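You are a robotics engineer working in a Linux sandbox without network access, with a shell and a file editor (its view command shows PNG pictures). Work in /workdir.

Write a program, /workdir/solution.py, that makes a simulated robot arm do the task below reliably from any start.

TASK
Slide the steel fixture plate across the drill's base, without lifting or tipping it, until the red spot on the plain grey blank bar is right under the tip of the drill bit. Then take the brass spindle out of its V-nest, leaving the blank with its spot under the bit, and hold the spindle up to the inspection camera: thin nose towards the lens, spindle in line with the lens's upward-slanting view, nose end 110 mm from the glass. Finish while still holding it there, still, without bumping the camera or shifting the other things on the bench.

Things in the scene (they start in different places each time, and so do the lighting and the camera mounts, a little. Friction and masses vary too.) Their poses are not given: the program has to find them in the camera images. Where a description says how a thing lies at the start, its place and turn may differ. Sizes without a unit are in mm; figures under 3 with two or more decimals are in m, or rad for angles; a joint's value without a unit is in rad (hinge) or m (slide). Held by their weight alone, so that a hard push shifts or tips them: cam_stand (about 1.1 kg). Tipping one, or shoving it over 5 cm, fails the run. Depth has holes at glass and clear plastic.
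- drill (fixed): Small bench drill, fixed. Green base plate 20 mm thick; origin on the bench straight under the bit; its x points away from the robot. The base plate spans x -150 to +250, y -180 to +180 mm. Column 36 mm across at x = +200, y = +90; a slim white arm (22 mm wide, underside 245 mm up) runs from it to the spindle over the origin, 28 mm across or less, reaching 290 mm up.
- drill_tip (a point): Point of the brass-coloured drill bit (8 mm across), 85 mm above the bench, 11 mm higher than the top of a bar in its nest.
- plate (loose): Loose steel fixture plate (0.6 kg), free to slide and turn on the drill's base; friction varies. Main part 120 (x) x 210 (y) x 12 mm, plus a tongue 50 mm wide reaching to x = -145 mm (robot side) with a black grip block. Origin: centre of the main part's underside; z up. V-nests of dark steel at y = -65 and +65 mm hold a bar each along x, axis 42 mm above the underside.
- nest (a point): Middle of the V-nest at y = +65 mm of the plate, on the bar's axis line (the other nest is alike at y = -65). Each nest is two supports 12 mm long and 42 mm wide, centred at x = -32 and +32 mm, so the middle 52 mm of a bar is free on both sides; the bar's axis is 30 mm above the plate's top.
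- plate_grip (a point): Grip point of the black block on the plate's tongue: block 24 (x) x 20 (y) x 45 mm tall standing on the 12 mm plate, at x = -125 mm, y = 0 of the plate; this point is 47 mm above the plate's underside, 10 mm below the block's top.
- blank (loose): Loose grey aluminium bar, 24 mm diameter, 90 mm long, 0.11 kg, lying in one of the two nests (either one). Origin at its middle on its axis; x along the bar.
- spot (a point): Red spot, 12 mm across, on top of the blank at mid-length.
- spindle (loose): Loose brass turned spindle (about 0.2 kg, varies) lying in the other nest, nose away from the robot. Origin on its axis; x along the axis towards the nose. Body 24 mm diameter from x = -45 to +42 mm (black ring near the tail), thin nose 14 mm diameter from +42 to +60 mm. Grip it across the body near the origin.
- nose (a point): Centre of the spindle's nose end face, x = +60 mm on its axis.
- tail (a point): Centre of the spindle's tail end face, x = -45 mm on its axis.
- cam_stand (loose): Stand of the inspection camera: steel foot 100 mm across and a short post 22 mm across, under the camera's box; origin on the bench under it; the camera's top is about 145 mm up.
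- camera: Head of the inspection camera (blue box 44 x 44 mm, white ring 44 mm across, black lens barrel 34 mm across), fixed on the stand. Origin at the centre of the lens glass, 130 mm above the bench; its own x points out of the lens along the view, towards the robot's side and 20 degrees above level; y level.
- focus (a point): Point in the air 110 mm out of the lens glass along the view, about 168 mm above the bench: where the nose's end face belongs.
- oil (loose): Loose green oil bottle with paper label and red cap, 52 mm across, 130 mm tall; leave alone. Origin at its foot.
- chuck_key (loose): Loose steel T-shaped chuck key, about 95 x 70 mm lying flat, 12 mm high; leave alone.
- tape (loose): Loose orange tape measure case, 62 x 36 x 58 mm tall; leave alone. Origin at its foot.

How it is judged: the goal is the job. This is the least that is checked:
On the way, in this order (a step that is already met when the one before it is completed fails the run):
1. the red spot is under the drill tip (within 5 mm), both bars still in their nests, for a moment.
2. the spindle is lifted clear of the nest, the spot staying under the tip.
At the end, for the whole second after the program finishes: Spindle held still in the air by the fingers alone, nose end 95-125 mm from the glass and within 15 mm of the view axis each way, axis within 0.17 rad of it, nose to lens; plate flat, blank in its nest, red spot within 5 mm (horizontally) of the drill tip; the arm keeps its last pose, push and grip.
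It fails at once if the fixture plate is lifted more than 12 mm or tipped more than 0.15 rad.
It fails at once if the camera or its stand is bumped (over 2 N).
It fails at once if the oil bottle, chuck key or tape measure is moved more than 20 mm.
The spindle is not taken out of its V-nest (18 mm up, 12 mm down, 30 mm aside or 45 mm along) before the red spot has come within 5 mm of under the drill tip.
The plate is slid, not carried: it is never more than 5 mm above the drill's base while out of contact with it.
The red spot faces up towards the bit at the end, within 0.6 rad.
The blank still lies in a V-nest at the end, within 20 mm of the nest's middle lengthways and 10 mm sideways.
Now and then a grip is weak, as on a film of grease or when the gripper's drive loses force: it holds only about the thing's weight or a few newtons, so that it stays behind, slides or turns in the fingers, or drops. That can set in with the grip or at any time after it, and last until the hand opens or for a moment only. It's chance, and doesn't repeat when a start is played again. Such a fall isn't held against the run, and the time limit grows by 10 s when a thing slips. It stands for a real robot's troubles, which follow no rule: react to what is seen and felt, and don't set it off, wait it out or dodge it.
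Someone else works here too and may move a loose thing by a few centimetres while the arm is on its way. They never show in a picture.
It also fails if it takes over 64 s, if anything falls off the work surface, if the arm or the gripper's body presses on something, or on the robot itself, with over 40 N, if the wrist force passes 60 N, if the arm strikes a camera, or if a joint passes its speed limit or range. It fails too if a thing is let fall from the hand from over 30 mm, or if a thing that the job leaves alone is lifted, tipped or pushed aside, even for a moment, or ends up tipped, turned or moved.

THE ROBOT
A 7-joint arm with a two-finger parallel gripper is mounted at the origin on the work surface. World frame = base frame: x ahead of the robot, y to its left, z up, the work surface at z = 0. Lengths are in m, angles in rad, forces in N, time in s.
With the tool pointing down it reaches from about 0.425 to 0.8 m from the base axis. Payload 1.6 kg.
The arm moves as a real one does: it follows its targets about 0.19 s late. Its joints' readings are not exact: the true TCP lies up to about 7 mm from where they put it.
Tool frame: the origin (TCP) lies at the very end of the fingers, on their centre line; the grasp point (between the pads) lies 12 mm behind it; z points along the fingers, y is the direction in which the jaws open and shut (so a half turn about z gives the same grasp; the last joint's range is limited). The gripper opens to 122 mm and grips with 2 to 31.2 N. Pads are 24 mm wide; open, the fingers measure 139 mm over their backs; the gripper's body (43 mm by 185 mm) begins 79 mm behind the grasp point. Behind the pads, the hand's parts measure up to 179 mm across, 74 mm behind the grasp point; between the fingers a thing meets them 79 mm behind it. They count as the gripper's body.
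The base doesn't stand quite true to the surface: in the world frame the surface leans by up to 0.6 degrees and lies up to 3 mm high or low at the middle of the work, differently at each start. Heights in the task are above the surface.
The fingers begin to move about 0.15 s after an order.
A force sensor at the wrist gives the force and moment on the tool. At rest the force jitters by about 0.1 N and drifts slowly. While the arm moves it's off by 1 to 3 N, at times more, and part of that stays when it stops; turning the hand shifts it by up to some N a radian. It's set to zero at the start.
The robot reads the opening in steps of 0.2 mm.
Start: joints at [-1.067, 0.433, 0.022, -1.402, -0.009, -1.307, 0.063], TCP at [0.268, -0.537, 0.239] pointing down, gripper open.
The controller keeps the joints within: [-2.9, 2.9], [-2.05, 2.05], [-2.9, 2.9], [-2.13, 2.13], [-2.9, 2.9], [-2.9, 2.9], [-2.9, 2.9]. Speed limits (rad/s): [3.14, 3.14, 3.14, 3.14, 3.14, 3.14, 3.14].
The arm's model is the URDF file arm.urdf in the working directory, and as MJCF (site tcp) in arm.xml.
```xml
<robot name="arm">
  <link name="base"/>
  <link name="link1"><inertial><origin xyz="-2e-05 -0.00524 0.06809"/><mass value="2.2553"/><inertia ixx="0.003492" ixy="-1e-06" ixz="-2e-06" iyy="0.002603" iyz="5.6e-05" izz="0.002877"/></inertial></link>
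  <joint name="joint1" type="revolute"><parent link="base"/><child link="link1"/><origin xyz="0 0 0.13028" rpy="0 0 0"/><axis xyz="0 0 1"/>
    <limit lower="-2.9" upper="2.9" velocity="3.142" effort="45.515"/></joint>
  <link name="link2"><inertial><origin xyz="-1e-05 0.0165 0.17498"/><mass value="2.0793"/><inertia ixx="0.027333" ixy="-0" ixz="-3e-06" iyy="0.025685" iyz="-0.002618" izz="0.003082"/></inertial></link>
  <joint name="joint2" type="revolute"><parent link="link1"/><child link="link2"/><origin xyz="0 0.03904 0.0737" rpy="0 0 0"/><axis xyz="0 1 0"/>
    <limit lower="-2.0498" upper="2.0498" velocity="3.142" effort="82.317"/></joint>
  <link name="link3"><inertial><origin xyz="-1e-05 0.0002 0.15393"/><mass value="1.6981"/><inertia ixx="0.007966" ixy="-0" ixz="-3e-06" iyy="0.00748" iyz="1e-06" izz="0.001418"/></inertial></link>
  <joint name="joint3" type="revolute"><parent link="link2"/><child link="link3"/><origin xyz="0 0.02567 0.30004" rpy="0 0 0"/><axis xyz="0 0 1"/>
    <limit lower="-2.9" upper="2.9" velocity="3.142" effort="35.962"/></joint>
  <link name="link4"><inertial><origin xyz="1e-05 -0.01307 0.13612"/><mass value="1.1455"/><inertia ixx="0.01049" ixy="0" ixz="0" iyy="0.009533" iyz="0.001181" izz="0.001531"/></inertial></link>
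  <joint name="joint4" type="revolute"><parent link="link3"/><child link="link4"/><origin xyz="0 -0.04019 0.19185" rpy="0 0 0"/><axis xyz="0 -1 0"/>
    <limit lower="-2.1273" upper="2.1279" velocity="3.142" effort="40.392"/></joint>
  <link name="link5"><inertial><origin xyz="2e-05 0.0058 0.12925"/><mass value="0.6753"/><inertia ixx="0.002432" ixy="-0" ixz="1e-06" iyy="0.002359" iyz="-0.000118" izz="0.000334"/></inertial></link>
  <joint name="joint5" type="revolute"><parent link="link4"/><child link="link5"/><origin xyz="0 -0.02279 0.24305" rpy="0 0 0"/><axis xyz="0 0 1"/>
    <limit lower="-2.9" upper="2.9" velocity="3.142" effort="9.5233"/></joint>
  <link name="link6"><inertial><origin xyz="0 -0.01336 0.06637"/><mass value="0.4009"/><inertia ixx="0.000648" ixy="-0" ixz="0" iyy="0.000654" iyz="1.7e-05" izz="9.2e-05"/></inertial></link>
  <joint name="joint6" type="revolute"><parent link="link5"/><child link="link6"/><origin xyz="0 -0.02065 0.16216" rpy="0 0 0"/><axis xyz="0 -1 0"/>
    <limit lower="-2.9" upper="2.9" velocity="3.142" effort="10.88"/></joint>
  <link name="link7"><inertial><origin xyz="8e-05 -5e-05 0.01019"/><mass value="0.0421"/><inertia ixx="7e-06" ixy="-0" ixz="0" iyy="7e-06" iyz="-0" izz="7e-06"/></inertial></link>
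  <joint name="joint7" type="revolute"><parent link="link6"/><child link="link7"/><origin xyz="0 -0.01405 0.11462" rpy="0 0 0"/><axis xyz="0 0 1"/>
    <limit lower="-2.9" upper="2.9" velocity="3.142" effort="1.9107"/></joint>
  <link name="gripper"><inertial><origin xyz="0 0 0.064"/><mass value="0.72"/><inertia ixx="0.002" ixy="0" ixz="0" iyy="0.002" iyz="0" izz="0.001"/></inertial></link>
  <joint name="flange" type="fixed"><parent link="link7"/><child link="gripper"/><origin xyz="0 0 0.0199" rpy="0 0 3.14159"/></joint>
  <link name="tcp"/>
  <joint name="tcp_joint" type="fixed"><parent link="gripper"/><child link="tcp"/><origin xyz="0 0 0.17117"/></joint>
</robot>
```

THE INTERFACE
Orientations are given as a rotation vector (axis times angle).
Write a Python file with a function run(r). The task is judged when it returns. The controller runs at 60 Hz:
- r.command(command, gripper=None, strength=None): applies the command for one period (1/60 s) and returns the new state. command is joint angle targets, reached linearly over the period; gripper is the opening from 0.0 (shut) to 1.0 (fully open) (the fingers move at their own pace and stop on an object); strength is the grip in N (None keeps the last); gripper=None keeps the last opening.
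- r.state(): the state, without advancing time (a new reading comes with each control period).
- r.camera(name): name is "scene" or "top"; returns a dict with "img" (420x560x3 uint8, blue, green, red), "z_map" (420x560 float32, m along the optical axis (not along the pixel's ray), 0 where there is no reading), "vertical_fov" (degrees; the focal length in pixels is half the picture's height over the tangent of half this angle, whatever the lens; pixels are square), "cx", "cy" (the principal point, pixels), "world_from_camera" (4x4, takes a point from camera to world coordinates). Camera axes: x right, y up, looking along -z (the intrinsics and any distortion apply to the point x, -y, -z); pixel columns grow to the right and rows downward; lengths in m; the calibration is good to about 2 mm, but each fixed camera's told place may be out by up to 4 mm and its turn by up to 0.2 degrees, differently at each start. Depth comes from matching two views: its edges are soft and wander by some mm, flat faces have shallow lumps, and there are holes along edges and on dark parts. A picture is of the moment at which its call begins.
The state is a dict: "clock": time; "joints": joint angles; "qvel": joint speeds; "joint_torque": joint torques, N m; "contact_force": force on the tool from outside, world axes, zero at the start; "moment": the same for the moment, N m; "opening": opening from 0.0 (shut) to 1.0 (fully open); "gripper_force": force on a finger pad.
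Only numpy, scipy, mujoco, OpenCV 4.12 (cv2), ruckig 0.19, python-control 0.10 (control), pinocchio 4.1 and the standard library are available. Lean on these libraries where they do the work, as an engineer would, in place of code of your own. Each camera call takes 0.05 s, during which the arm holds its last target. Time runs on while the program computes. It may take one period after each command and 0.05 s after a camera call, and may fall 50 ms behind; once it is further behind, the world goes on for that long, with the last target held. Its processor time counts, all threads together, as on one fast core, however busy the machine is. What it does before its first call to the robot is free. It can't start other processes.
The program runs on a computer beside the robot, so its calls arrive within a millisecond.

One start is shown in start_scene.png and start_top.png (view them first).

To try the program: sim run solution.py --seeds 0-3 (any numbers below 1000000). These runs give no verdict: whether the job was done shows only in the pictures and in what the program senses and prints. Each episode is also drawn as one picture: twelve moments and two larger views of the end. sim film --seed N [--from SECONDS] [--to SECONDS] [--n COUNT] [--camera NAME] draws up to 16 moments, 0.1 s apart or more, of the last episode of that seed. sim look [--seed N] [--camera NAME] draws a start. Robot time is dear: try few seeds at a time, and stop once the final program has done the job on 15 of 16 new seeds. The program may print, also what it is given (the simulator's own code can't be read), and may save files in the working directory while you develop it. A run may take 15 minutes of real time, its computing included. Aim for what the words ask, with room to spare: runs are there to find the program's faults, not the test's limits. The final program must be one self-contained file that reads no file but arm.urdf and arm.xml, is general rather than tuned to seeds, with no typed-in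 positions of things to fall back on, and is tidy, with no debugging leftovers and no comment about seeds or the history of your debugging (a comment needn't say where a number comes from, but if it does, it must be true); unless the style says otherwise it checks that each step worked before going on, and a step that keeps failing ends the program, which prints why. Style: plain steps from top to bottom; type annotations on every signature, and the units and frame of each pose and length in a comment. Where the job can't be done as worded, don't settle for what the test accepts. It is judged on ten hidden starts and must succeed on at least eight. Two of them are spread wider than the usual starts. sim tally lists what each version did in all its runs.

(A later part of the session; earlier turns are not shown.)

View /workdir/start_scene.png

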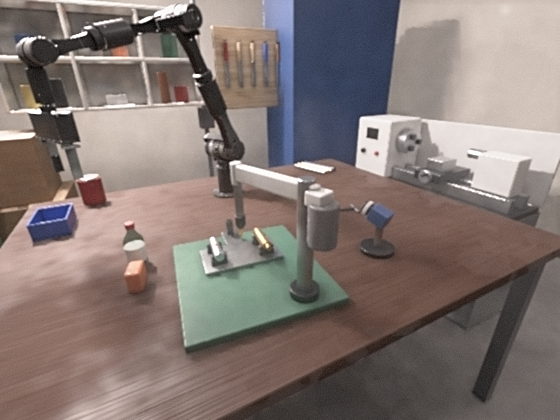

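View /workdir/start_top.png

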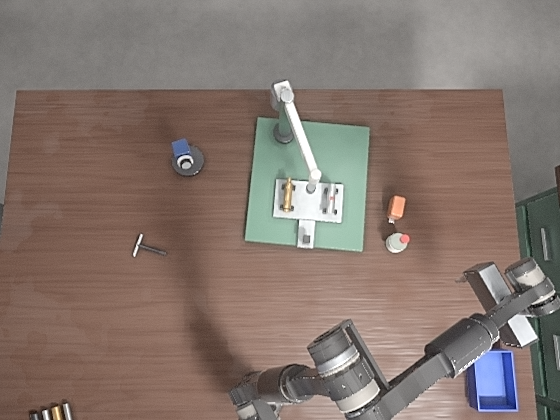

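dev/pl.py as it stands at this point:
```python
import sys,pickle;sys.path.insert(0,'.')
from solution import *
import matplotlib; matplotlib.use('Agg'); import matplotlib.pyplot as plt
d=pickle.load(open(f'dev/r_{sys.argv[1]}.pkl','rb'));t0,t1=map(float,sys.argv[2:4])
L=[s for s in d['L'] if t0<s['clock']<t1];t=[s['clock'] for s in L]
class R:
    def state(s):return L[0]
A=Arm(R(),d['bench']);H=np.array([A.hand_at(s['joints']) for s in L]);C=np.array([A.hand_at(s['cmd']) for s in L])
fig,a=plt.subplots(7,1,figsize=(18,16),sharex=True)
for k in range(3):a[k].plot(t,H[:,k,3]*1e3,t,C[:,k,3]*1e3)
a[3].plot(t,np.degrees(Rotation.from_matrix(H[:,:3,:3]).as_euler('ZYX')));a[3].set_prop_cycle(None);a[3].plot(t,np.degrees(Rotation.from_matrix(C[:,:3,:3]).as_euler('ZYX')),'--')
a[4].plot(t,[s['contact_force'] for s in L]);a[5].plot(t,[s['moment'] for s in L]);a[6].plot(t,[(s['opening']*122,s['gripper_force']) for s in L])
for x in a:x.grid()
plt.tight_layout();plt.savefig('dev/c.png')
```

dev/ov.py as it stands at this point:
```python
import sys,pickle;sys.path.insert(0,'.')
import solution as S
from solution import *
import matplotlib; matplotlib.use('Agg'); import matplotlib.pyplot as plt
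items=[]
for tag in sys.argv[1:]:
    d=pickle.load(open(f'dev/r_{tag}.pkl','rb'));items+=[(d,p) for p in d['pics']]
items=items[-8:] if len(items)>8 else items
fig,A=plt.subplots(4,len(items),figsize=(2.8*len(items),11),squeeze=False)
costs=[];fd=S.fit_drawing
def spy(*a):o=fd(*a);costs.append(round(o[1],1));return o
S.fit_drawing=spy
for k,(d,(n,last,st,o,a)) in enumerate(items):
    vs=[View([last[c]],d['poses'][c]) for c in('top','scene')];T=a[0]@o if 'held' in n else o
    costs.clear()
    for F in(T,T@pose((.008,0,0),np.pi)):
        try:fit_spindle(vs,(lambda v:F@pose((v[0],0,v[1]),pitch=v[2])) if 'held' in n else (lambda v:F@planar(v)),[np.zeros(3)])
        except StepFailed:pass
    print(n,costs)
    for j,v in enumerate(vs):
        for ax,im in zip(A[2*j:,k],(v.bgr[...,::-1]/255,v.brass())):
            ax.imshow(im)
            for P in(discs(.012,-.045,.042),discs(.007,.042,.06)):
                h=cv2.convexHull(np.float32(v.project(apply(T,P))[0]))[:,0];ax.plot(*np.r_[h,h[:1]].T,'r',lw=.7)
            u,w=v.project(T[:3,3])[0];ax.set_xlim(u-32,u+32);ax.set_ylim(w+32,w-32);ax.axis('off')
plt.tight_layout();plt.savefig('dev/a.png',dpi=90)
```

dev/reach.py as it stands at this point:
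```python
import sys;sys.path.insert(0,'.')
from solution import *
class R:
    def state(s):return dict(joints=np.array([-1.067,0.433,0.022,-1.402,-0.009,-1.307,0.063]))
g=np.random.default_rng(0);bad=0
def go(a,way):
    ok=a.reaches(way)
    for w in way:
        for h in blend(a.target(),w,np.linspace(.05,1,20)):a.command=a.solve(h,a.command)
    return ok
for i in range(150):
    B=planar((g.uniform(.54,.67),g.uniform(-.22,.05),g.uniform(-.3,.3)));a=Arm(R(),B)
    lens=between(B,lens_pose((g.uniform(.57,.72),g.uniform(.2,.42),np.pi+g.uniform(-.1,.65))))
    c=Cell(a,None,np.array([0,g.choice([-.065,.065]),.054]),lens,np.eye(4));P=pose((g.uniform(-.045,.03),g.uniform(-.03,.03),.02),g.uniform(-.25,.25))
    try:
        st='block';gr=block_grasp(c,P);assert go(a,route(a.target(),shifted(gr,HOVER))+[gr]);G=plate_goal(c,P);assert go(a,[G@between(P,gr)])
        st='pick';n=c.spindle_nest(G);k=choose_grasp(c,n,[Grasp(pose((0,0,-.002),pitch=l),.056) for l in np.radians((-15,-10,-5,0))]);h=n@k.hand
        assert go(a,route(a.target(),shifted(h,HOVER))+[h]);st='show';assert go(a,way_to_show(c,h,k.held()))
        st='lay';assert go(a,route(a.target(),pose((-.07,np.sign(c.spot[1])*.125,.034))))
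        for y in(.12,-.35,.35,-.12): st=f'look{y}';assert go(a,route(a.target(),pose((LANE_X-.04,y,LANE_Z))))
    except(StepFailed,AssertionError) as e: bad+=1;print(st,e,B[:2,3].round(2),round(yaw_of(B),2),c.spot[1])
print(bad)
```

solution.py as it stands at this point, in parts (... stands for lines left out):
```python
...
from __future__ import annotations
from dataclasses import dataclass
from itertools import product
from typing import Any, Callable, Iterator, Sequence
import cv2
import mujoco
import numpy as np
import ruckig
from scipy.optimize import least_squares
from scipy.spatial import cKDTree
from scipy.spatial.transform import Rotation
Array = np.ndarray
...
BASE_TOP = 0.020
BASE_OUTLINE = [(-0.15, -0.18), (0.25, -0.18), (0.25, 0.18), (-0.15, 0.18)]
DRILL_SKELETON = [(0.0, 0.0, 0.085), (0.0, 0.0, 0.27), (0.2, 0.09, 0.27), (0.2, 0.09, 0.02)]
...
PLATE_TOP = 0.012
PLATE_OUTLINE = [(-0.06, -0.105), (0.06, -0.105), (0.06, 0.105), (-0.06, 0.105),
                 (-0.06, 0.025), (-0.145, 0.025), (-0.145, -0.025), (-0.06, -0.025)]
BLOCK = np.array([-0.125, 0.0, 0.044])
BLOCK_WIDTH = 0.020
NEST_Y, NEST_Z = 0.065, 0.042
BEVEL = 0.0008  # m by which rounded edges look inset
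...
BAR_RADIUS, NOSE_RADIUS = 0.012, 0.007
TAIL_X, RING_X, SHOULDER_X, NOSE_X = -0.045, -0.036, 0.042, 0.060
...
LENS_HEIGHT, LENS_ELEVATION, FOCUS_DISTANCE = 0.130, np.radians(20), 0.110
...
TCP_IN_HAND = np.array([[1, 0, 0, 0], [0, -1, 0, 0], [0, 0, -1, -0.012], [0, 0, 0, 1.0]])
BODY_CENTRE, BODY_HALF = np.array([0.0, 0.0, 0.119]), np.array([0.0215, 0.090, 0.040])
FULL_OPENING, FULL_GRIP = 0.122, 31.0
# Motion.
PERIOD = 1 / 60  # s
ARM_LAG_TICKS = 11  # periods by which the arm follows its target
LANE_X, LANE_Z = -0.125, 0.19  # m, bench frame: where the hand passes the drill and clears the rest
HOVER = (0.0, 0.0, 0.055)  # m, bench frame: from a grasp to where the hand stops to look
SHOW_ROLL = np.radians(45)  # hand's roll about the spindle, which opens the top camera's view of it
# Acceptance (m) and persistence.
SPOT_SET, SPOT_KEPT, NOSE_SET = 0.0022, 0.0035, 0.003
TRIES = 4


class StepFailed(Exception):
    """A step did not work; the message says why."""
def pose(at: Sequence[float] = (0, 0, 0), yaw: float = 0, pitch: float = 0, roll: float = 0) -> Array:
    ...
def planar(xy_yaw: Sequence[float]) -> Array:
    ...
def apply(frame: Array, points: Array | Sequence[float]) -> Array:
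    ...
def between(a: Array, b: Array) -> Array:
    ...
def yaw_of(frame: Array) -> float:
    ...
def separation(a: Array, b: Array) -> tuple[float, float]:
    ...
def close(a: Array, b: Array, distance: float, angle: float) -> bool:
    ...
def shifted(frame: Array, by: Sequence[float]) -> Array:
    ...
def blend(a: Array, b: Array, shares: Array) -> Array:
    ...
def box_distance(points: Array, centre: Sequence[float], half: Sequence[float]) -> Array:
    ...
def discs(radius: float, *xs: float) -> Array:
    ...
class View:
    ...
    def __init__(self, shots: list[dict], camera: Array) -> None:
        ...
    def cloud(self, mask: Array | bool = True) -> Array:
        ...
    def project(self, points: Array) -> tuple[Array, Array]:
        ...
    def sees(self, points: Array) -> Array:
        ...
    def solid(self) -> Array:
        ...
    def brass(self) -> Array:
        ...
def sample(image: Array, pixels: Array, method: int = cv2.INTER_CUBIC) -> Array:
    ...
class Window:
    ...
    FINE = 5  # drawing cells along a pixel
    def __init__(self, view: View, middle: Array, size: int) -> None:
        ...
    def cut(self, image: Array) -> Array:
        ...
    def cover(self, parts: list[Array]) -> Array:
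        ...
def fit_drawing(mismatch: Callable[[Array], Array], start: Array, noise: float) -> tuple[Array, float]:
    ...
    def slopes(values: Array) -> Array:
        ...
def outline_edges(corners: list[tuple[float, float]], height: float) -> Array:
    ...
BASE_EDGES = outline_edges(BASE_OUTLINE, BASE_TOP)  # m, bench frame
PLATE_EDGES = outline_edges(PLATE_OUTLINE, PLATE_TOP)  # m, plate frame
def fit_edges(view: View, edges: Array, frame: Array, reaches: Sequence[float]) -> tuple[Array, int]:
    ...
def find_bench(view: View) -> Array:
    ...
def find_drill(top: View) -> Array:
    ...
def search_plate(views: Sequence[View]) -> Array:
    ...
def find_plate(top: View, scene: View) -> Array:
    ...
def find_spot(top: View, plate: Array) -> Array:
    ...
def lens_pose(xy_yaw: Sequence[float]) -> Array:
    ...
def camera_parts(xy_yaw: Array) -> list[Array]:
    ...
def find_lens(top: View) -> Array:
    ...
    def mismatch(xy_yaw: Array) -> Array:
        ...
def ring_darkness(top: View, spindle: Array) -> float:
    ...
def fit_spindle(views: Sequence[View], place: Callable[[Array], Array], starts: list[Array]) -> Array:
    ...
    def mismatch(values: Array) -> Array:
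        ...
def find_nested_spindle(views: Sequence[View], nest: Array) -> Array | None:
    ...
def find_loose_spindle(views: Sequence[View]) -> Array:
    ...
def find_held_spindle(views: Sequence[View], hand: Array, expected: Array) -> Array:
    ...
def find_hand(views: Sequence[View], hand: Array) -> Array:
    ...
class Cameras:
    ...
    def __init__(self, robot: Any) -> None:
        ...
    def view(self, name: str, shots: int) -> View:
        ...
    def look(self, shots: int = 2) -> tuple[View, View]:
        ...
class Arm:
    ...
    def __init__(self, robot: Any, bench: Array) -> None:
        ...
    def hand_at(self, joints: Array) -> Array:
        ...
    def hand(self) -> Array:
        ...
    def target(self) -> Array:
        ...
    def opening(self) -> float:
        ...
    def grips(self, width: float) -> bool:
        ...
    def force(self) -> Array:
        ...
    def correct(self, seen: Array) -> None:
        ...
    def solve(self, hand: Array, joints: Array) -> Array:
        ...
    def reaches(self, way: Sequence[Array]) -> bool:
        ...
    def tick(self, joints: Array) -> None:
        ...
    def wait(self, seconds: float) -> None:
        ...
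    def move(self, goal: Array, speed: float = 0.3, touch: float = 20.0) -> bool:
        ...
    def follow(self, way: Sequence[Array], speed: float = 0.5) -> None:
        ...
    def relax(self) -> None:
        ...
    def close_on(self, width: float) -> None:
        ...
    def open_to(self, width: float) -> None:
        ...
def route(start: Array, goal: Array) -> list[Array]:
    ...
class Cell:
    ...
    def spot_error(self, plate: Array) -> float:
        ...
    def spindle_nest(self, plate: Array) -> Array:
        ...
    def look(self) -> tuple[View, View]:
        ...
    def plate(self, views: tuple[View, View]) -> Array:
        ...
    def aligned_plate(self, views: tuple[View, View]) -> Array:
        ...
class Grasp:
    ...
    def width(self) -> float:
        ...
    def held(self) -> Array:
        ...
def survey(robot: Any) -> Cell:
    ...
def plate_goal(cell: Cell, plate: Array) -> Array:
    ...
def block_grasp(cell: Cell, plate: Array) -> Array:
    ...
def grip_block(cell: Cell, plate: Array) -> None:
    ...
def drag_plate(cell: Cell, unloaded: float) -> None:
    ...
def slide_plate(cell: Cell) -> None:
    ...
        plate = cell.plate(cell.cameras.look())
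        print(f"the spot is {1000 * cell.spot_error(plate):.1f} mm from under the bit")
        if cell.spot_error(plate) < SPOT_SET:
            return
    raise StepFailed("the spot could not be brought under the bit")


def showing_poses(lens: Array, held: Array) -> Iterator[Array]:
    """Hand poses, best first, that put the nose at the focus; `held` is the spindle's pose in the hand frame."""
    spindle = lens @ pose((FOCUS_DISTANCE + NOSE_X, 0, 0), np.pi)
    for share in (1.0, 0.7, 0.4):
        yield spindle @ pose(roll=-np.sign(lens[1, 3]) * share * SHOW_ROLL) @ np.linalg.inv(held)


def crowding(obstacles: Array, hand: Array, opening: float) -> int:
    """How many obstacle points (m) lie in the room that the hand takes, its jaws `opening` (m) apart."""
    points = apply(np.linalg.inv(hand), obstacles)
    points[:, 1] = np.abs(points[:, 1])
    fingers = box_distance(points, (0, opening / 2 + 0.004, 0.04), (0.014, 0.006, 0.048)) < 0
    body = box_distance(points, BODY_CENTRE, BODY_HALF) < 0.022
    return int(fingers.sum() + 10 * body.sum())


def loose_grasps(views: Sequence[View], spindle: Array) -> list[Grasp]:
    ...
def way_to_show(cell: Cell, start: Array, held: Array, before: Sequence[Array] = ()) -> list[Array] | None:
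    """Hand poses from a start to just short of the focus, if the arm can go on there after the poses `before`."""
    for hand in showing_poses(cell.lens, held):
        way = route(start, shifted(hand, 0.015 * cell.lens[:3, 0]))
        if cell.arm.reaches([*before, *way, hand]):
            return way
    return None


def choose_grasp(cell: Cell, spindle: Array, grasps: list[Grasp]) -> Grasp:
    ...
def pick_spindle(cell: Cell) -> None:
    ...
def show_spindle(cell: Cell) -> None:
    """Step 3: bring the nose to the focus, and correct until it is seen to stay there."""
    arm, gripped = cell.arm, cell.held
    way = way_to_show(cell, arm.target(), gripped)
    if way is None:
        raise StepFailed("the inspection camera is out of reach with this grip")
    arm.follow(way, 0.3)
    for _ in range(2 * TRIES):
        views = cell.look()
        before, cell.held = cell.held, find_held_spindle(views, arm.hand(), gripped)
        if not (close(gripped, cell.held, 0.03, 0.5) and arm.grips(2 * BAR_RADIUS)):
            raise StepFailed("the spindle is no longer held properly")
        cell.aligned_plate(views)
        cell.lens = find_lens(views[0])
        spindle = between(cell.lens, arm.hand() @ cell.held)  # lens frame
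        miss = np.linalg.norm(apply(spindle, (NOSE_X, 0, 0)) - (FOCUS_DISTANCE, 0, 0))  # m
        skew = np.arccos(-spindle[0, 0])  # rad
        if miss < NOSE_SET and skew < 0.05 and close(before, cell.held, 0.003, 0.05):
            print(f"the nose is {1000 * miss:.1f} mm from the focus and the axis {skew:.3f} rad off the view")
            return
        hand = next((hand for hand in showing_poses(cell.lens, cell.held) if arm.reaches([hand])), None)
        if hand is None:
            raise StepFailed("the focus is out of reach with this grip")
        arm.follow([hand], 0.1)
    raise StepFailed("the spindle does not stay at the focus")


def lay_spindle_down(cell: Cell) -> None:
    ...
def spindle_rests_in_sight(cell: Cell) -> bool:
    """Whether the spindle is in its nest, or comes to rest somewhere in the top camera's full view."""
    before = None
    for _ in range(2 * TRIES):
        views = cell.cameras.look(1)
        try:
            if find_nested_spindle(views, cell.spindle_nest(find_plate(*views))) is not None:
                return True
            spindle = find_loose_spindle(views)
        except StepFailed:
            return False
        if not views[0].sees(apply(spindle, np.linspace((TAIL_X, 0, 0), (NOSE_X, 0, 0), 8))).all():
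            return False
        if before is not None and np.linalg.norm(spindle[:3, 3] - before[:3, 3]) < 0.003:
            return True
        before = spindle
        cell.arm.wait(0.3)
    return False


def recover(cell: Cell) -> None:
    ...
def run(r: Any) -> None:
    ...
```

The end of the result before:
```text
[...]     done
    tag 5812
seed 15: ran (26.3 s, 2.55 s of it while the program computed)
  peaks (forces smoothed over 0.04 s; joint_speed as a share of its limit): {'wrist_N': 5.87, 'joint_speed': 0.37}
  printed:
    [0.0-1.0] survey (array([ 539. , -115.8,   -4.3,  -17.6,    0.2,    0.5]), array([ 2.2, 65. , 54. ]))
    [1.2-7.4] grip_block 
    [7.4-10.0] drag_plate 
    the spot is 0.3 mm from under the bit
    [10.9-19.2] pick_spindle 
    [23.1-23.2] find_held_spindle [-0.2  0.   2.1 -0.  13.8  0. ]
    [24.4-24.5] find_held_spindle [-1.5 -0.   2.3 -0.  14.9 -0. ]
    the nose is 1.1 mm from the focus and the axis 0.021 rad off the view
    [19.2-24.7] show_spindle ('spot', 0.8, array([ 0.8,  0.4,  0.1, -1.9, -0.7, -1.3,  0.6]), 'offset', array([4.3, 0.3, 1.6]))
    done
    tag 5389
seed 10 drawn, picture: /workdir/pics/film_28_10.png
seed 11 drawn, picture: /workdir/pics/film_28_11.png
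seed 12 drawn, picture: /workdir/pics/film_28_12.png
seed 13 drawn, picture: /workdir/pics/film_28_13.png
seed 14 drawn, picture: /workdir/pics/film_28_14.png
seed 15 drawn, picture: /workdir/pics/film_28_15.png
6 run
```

```bash
cd /workdir; sed -i 's/items=items\[-8:\] if len(items)>8 else items/items=[p for p in items if "held" in p[1][0]][:8]/' dev/ov.py; python - <<'E'
import pickle
d=pickle.load(open('dev/r_6169.pkl','rb'));d['pics']=d['pics'][:4];pickle.dump(d,open('dev/r_0.pkl','wb'))
E
python dev/ov.py 0 5812 5767
```

View /workdir/dev/a.png

```text
find_held_spindle [39.4, 37.9]
find_held_spindle [40.5, 40.5]
find_held_spindle [33.9, 33.7]
find_held_spindle [36.5, 36.0]
find_held_spindle [25.2, 24.8]
find_held_spindle [28.5, 29.3]
find_held_spindle [70.8, 74.3]
find_held_spindle [69.4, 71.8]
```

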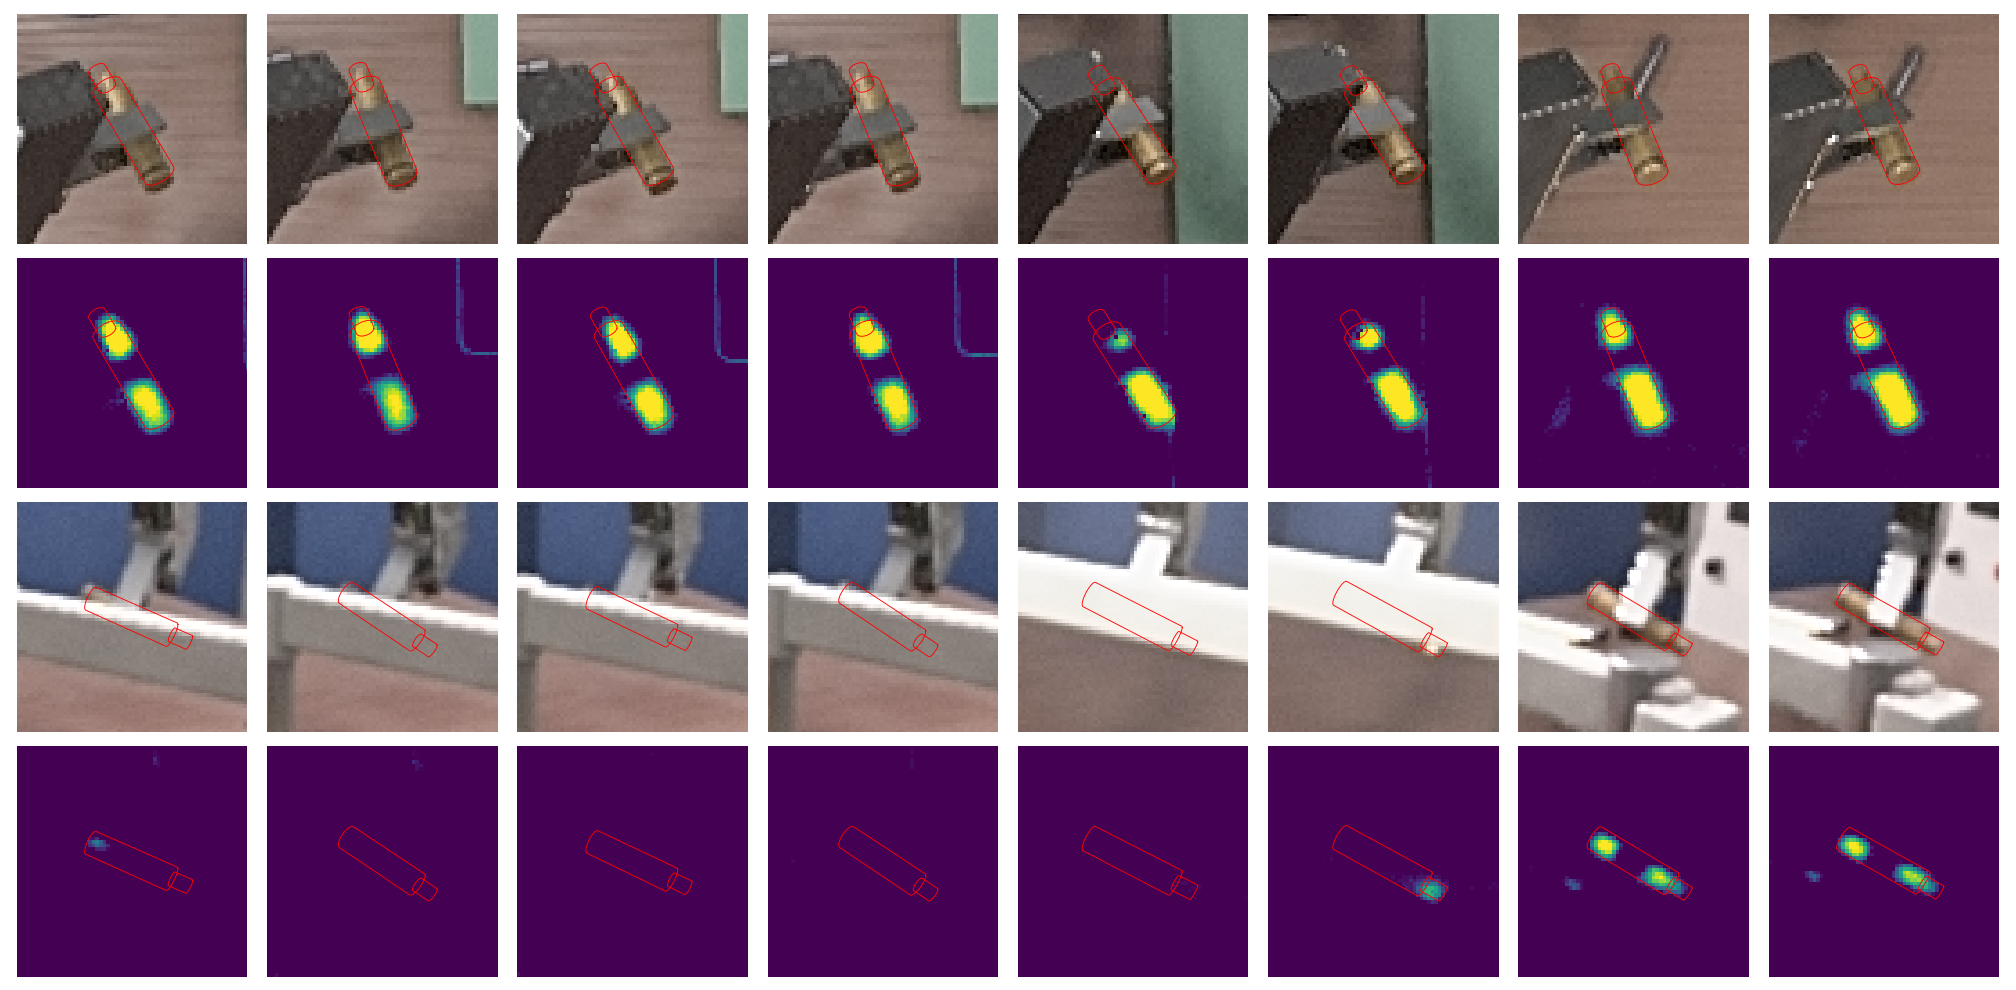

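```bash
cd /workdir; python - <<'E'
s=open('solution.py').read()
def rep(a,b):
    global s
    assert s.count(a)==1,a;s=s.replace(a,b)
def between_(a,b,new):
    global s
    i=s.index(a);j=s.index(b,i) if b else len(s);s=s[:i]+new+s[j:]
between_('def showing_poses','def crowding','''def showing_poses(cell: Cell, held: Array) -> Iterator[Array]:
    """Hand poses, best first, that put the nose at the focus; `held` is the spindle's pose in the hand frame.

    The hand is rolled about the spindle, away from the drill, so that the top camera sees past it.
    """
    spindle = cell.lens @ pose((FOCUS_DISTANCE + NOSE_X, 0, 0), np.pi)
    _, y, z = between(spindle, cell.cameras.poses["top"])[:3, 3]  # m, spindle frame
    for aside in np.radians((60, 48, 30)):
        yield spindle @ pose(roll=np.arctan2(-y, z) - np.sign(cell.lens[1, 3]) * aside) @ np.linalg.inv(held)


''')
s=s.replace("showing_poses(cell.lens,","showing_poses(cell,")
between_("SHOW_ROLL =","# Acceptance","")
rep('''    for _ in range(2 * TRIES):
        views = cell.look()
''','''    for slack in np.linspace(1, 2.5, 2 * TRIES):  # a noisy picture must not keep the hand hunting
        views = cell.look()
''')
rep("if miss < NOSE_SET and skew < 0.05 and close(before, cell.held, 0.003, 0.05):","if miss < slack * NOSE_SET and skew < slack * 0.035 and close(before, cell.held, slack * 0.003, slack * 0.04):")
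open('solution.py','w').write(s)
s=open('dev/reach.py').read()
s=s.replace("c=Cell(a,None,","c=Cell(a,type('C',(),dict(poses={'top':between(B,pose((.267,-.025,1.42)))})),").replace("LANE_X-.04,y,LANE_Z","LANE_X-.02,y,LANE_Z+.04")
s=s.replace("assert go(a,way_to_show(c,h,k.held()))","assert go(a,way_to_show(c,h,k.held()));first+=close(a.target(),next(showing_poses(c,k.held())),.03,.05)").replace("bad=0","bad=first=0").replace("print(bad)","print(bad,first)")
open('dev/reach.py','w').write(s)
E
python dev/reach.py; cat solution.py dev/wrap.txt > dev/w.py; sim run dev/w.py --seeds 13,14,16,17,18,19 | grep -v drawn;  python dev/ov.py 6169 5812
```

View /workdir/dev/a.png

```text
0 148
seed 13: ran (26.77 s, 2.62 s of it while the program computed)
  peaks (forces smoothed over 0.04 s; joint_speed as a share of its limit): {'wrist_N': 4.17, 'joint_speed': 0.35}; upsets: ['cam_stand was moved 32 mm at 13.7 s']
  printed:
    [0.0-1.0] survey (array([616.9, -17.2,  -0.4,   1. ,   0.2,   0.1]), array([  2.9, -65. ,  54. ]))
    [1.3-7.7] grip_block 
    [7.7-10.3] drag_plate 
    the spot is 0.4 mm from under the bit
    [11.2-19.4] pick_spindle 
    [23.4-23.5] find_held_spindle [-1.  -0.   1.8 -0.  15.  -0. ]
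    [24.9-25.0] find_held_spindle [ 0.3 -0.   1.3 -0.  15.3 -0. ]
    the nose is 0.7 mm from the focus and the axis 0.006 rad off the view
    [19.4-25.2] show_spindle ('spot', 0.6, array([ 0.9,  0.4,  0. , -2. , -0.8, -1.3,  0.6]), 'offset', array([ 7.1, -1.1,  2.6]))
    done
    tag 6169
seed 14: ran (28.53 s, 2.62 s of it while the program computed)
  peaks (forces smoothed over 0.04 s; joint_speed as a share of its limit): {'wrist_N': 3.63, 'joint_speed': 0.35}
  printed:
    [0.0-1.0] survey (array([581.3, -38.7,   6. ,   4.2,  -0.2,  -0.3]), array([-2.8, 65. , 54. ]))
    [1.3-7.7] grip_block 
    [7.7-10.9] drag_plate 
    the spot is 0.2 mm from under the bit
    [11.8-20.1] pick_spindle 
    [25.3-25.4] find_held_spindle [-7.2  0.  -0.  -0.  13.9  0. ]
    [26.7-26.8] find_held_spindle [-6.8  0.  -0.6 -0.  13.5 -0. ]
    the nose is 2.1 mm from the focus and the axis 0.010 rad off the view
    [20.1-27.0] show_spindle ('spot', 0.3, array([ 0.8,  0.5,  0. , -2. , -1.1, -1.2,  0.6]), 'offset', array([ 0.9, -1.2,  6.7]))
    done
    tag 5812
seed 16: ran (28.5 s, 3.05 s of it while the program computed)
  peaks (forces smoothed over 0.04 s; joint_speed as a share of its limit): {'wrist_N': 3.36, 'joint_speed': 0.31}; upsets: ['cam_stand was moved 20 mm at 24.6 s']
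  printed:
    [0.0-1.1] survey (array([ 580.7, -206.2,    7.1,   -2.8,    0. ,   -0.4]), array([ 1.5, 65. , 54. ]))
    [1.4-7.4] grip_block 
    [7.4-10.1] drag_plate 
    the spot is 0.4 mm from under the bit
    [10.9-19.2] pick_spindle 
    [23.9-24.0] find_held_spindle [-2.6 -0.   1.2  0.  15.6  0. ]
    [25.2-25.3] find_held_spindle [-4.  -0.   1.8  0.  15.4 -0. ]
    [26.6-26.7] find_held_spindle [-3.7  0.   1.9  0.  15.3 -0. ]
    the nose is 1.2 mm from the focus and the axis 0.004 rad off the view
    [19.2-26.9] show_spindle ('spot', 0.7, array([ 0.8,  0.7,  0. , -1.4, -0.7, -1.5,  0.5]), 'offset', array([ 4.4, -8.2,  4.1]))
    done
    tag 5807
seed 17: ran (28.89 s, 2.99 s of it while the program computed)
  peaks (forces smoothed over 0.04 s; joint_speed as a share of its limit): {'wrist_N': 3.7, 'joint_speed': 0.32}
  printed:
    [0.0-1.0] survey (array([ 622.2, -164.1,   -3.1,   -3.7,   -0. ,    0.5]), array([ 0.3, 65. , 54. ]))
    [1.3-7.4] grip_block 
    [7.4-10.3] drag_plate 
    the spot is 0.4 mm from under the bit
    [11.2-19.5] pick_spindle 
    [24.4-24.5] find_held_spindle [ 0.3 -0.   3.1  0.  16.7 -0. ]
    [25.8-25.9] find_held_spindle [ 3.5  0.   2.6 -0.  16.8 -0. ]
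    [27.0-27.1] find_held_spindle [ 2.9 -0.   3.1 -0.  17.  -0. ]
    the nose is 2.2 mm from the focus and the axis 0.008 rad off the view
    [19.5-27.3] show_spindle ('spot', 0.5, array([ 1. ,  0.7,  0.1, -1.4, -0.4, -1.7,  0.8]), 'offset', array([1.1, 0.3, 0.9]))
    done
    tag 6221
seed 18: ran (27.07 s, 2.57 s of it while the program computed)
  peaks (forces smoothed over 0.04 s; joint_speed as a share of its limit): {'wrist_N': 5.28, 'joint_speed': 0.34}
  printed:
    [0.0-1.0] survey (array([ 541.6, -165.7,   -0.3,  -24.5,   -0.3,    0.4]), array([  0.3, -65. ,  54. ]))
    [1.3-7.4] grip_block 
    [7.4-10.6] drag_plate 
    the spot is 0.5 mm from under the bit
    [11.5-19.8] pick_spindle 
    [23.8-23.9] find_held_spindle [-5.8 -0.   5.1  0.  16.7  0. ]
    [25.2-25.3] find_held_spindle [-5.   0.   4.2 -0.  16.4  0. ]
    the nose is 2.5 mm from the focus and the axis 0.004 rad off the view
    [19.8-25.5] show_spindle ('spot', 0.5, array([ 1. ,  0.5,  0. , -1.7, -0.6, -1.4,  0.7]), 'offset', array([7.2, 0.5, 0.9]))
    done
    tag 5415
seed 19: ran (51.97 s, 4.5 s of it while the program computed)
  peaks (forces smoothed over 0.04 s; joint_speed as a share of its limit): {'wrist_N': 4.18, 'joint_speed': 0.33}
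  printed:
    [0.0-1.0] survey (array([650.1, -77.1,  -4.3,  -0.3,  -0.3,   0.4]), array([ 0., 65., 54.]))
    [1.3-7.6] grip_block 
    [7.6-11.1] drag_plate 
    the spot is 0.3 mm from under the bit
    [12.0-20.2] pick_spindle 
    [25.4-25.5] find_held_spindle [-5.1  0.   4.6  0.  17.1  0. ]
    handling the spindle: the spindle is no longer held properly
    [25.5-31.0] lay_spindle_down 
    [32.9-33.0] find_loose_spindle [-73.1 120.3  34.4  -1.1   0.    0. ]
    [35.9-35.9] find_loose_spindle [-73.1 120.9  32.1   0.    0.    0. ]
    [36.5-36.6] find_loose_spindle [-73.1 121.   32.2  -0.1   0.    0. ]
    [25.5-36.6] recover 
    [37.2-37.3] find_loose_spindle [-73.  120.9  32.5  -0.1   0.    0. ]
    [36.9-45.0] pick_spindle 
    [48.7-48.8] find_held_spindle [-2.4  0.  -0.5  0.   2.   0. ]
    [50.1-50.1] find_held_spindle [-3.   0.  -1.  -0.   1.5 -0. ]
    the nose is 0.6 mm from the focus and the axis 0.007 rad off the view
    [45.0-50.4] show_spindle ('spot', 1.5, array([ 0.6,  0.6,  0. , -1.7, -0.9, -1.5,  0.5]), 'offset', array([ 5.8,  0.3, -1.6]))
    done
    tag 6501
6 run
find_held_spindle [44.8, 46.0]
find_held_spindle [35.8, 37.3]
find_held_spindle [31.7, 34.6]
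find_held_spindle [31.1, 35.1]
```

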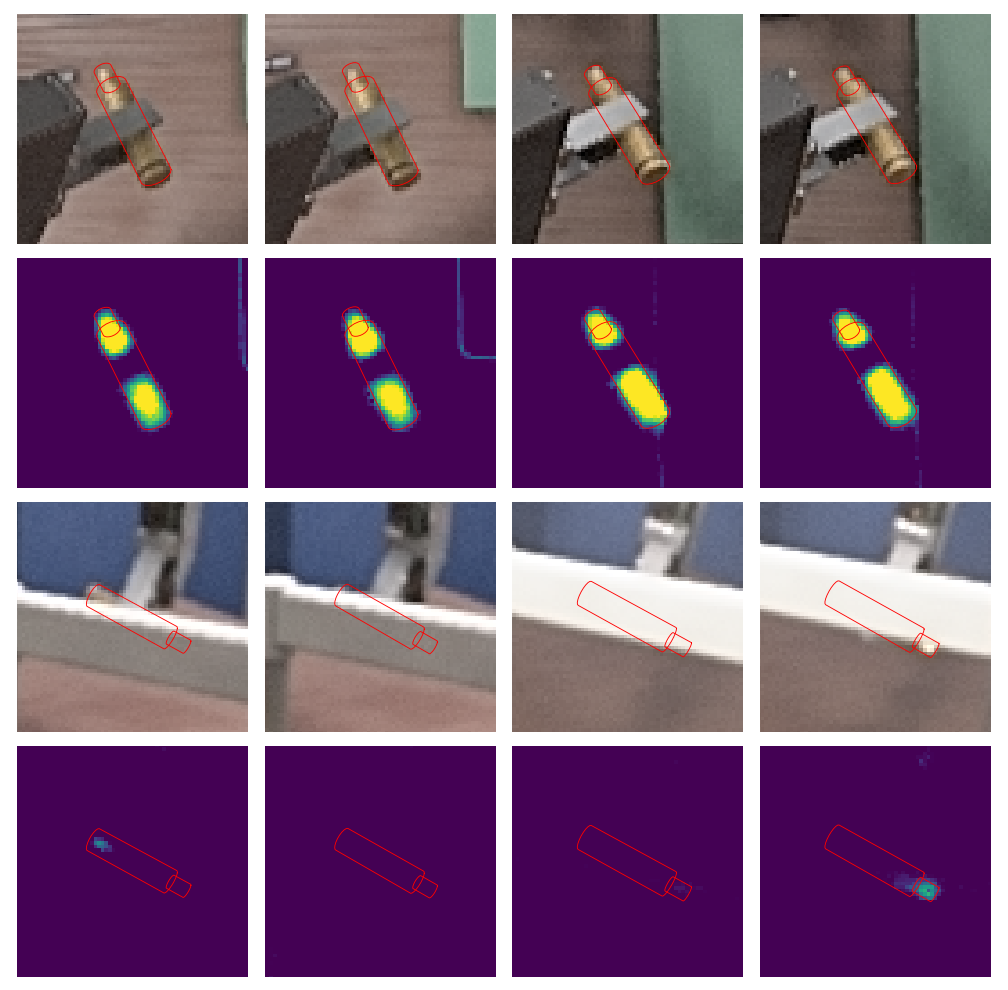

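```bash
cd /workdir; python dev/pl.py 6501 18 34
```

View /workdir/dev/c.png

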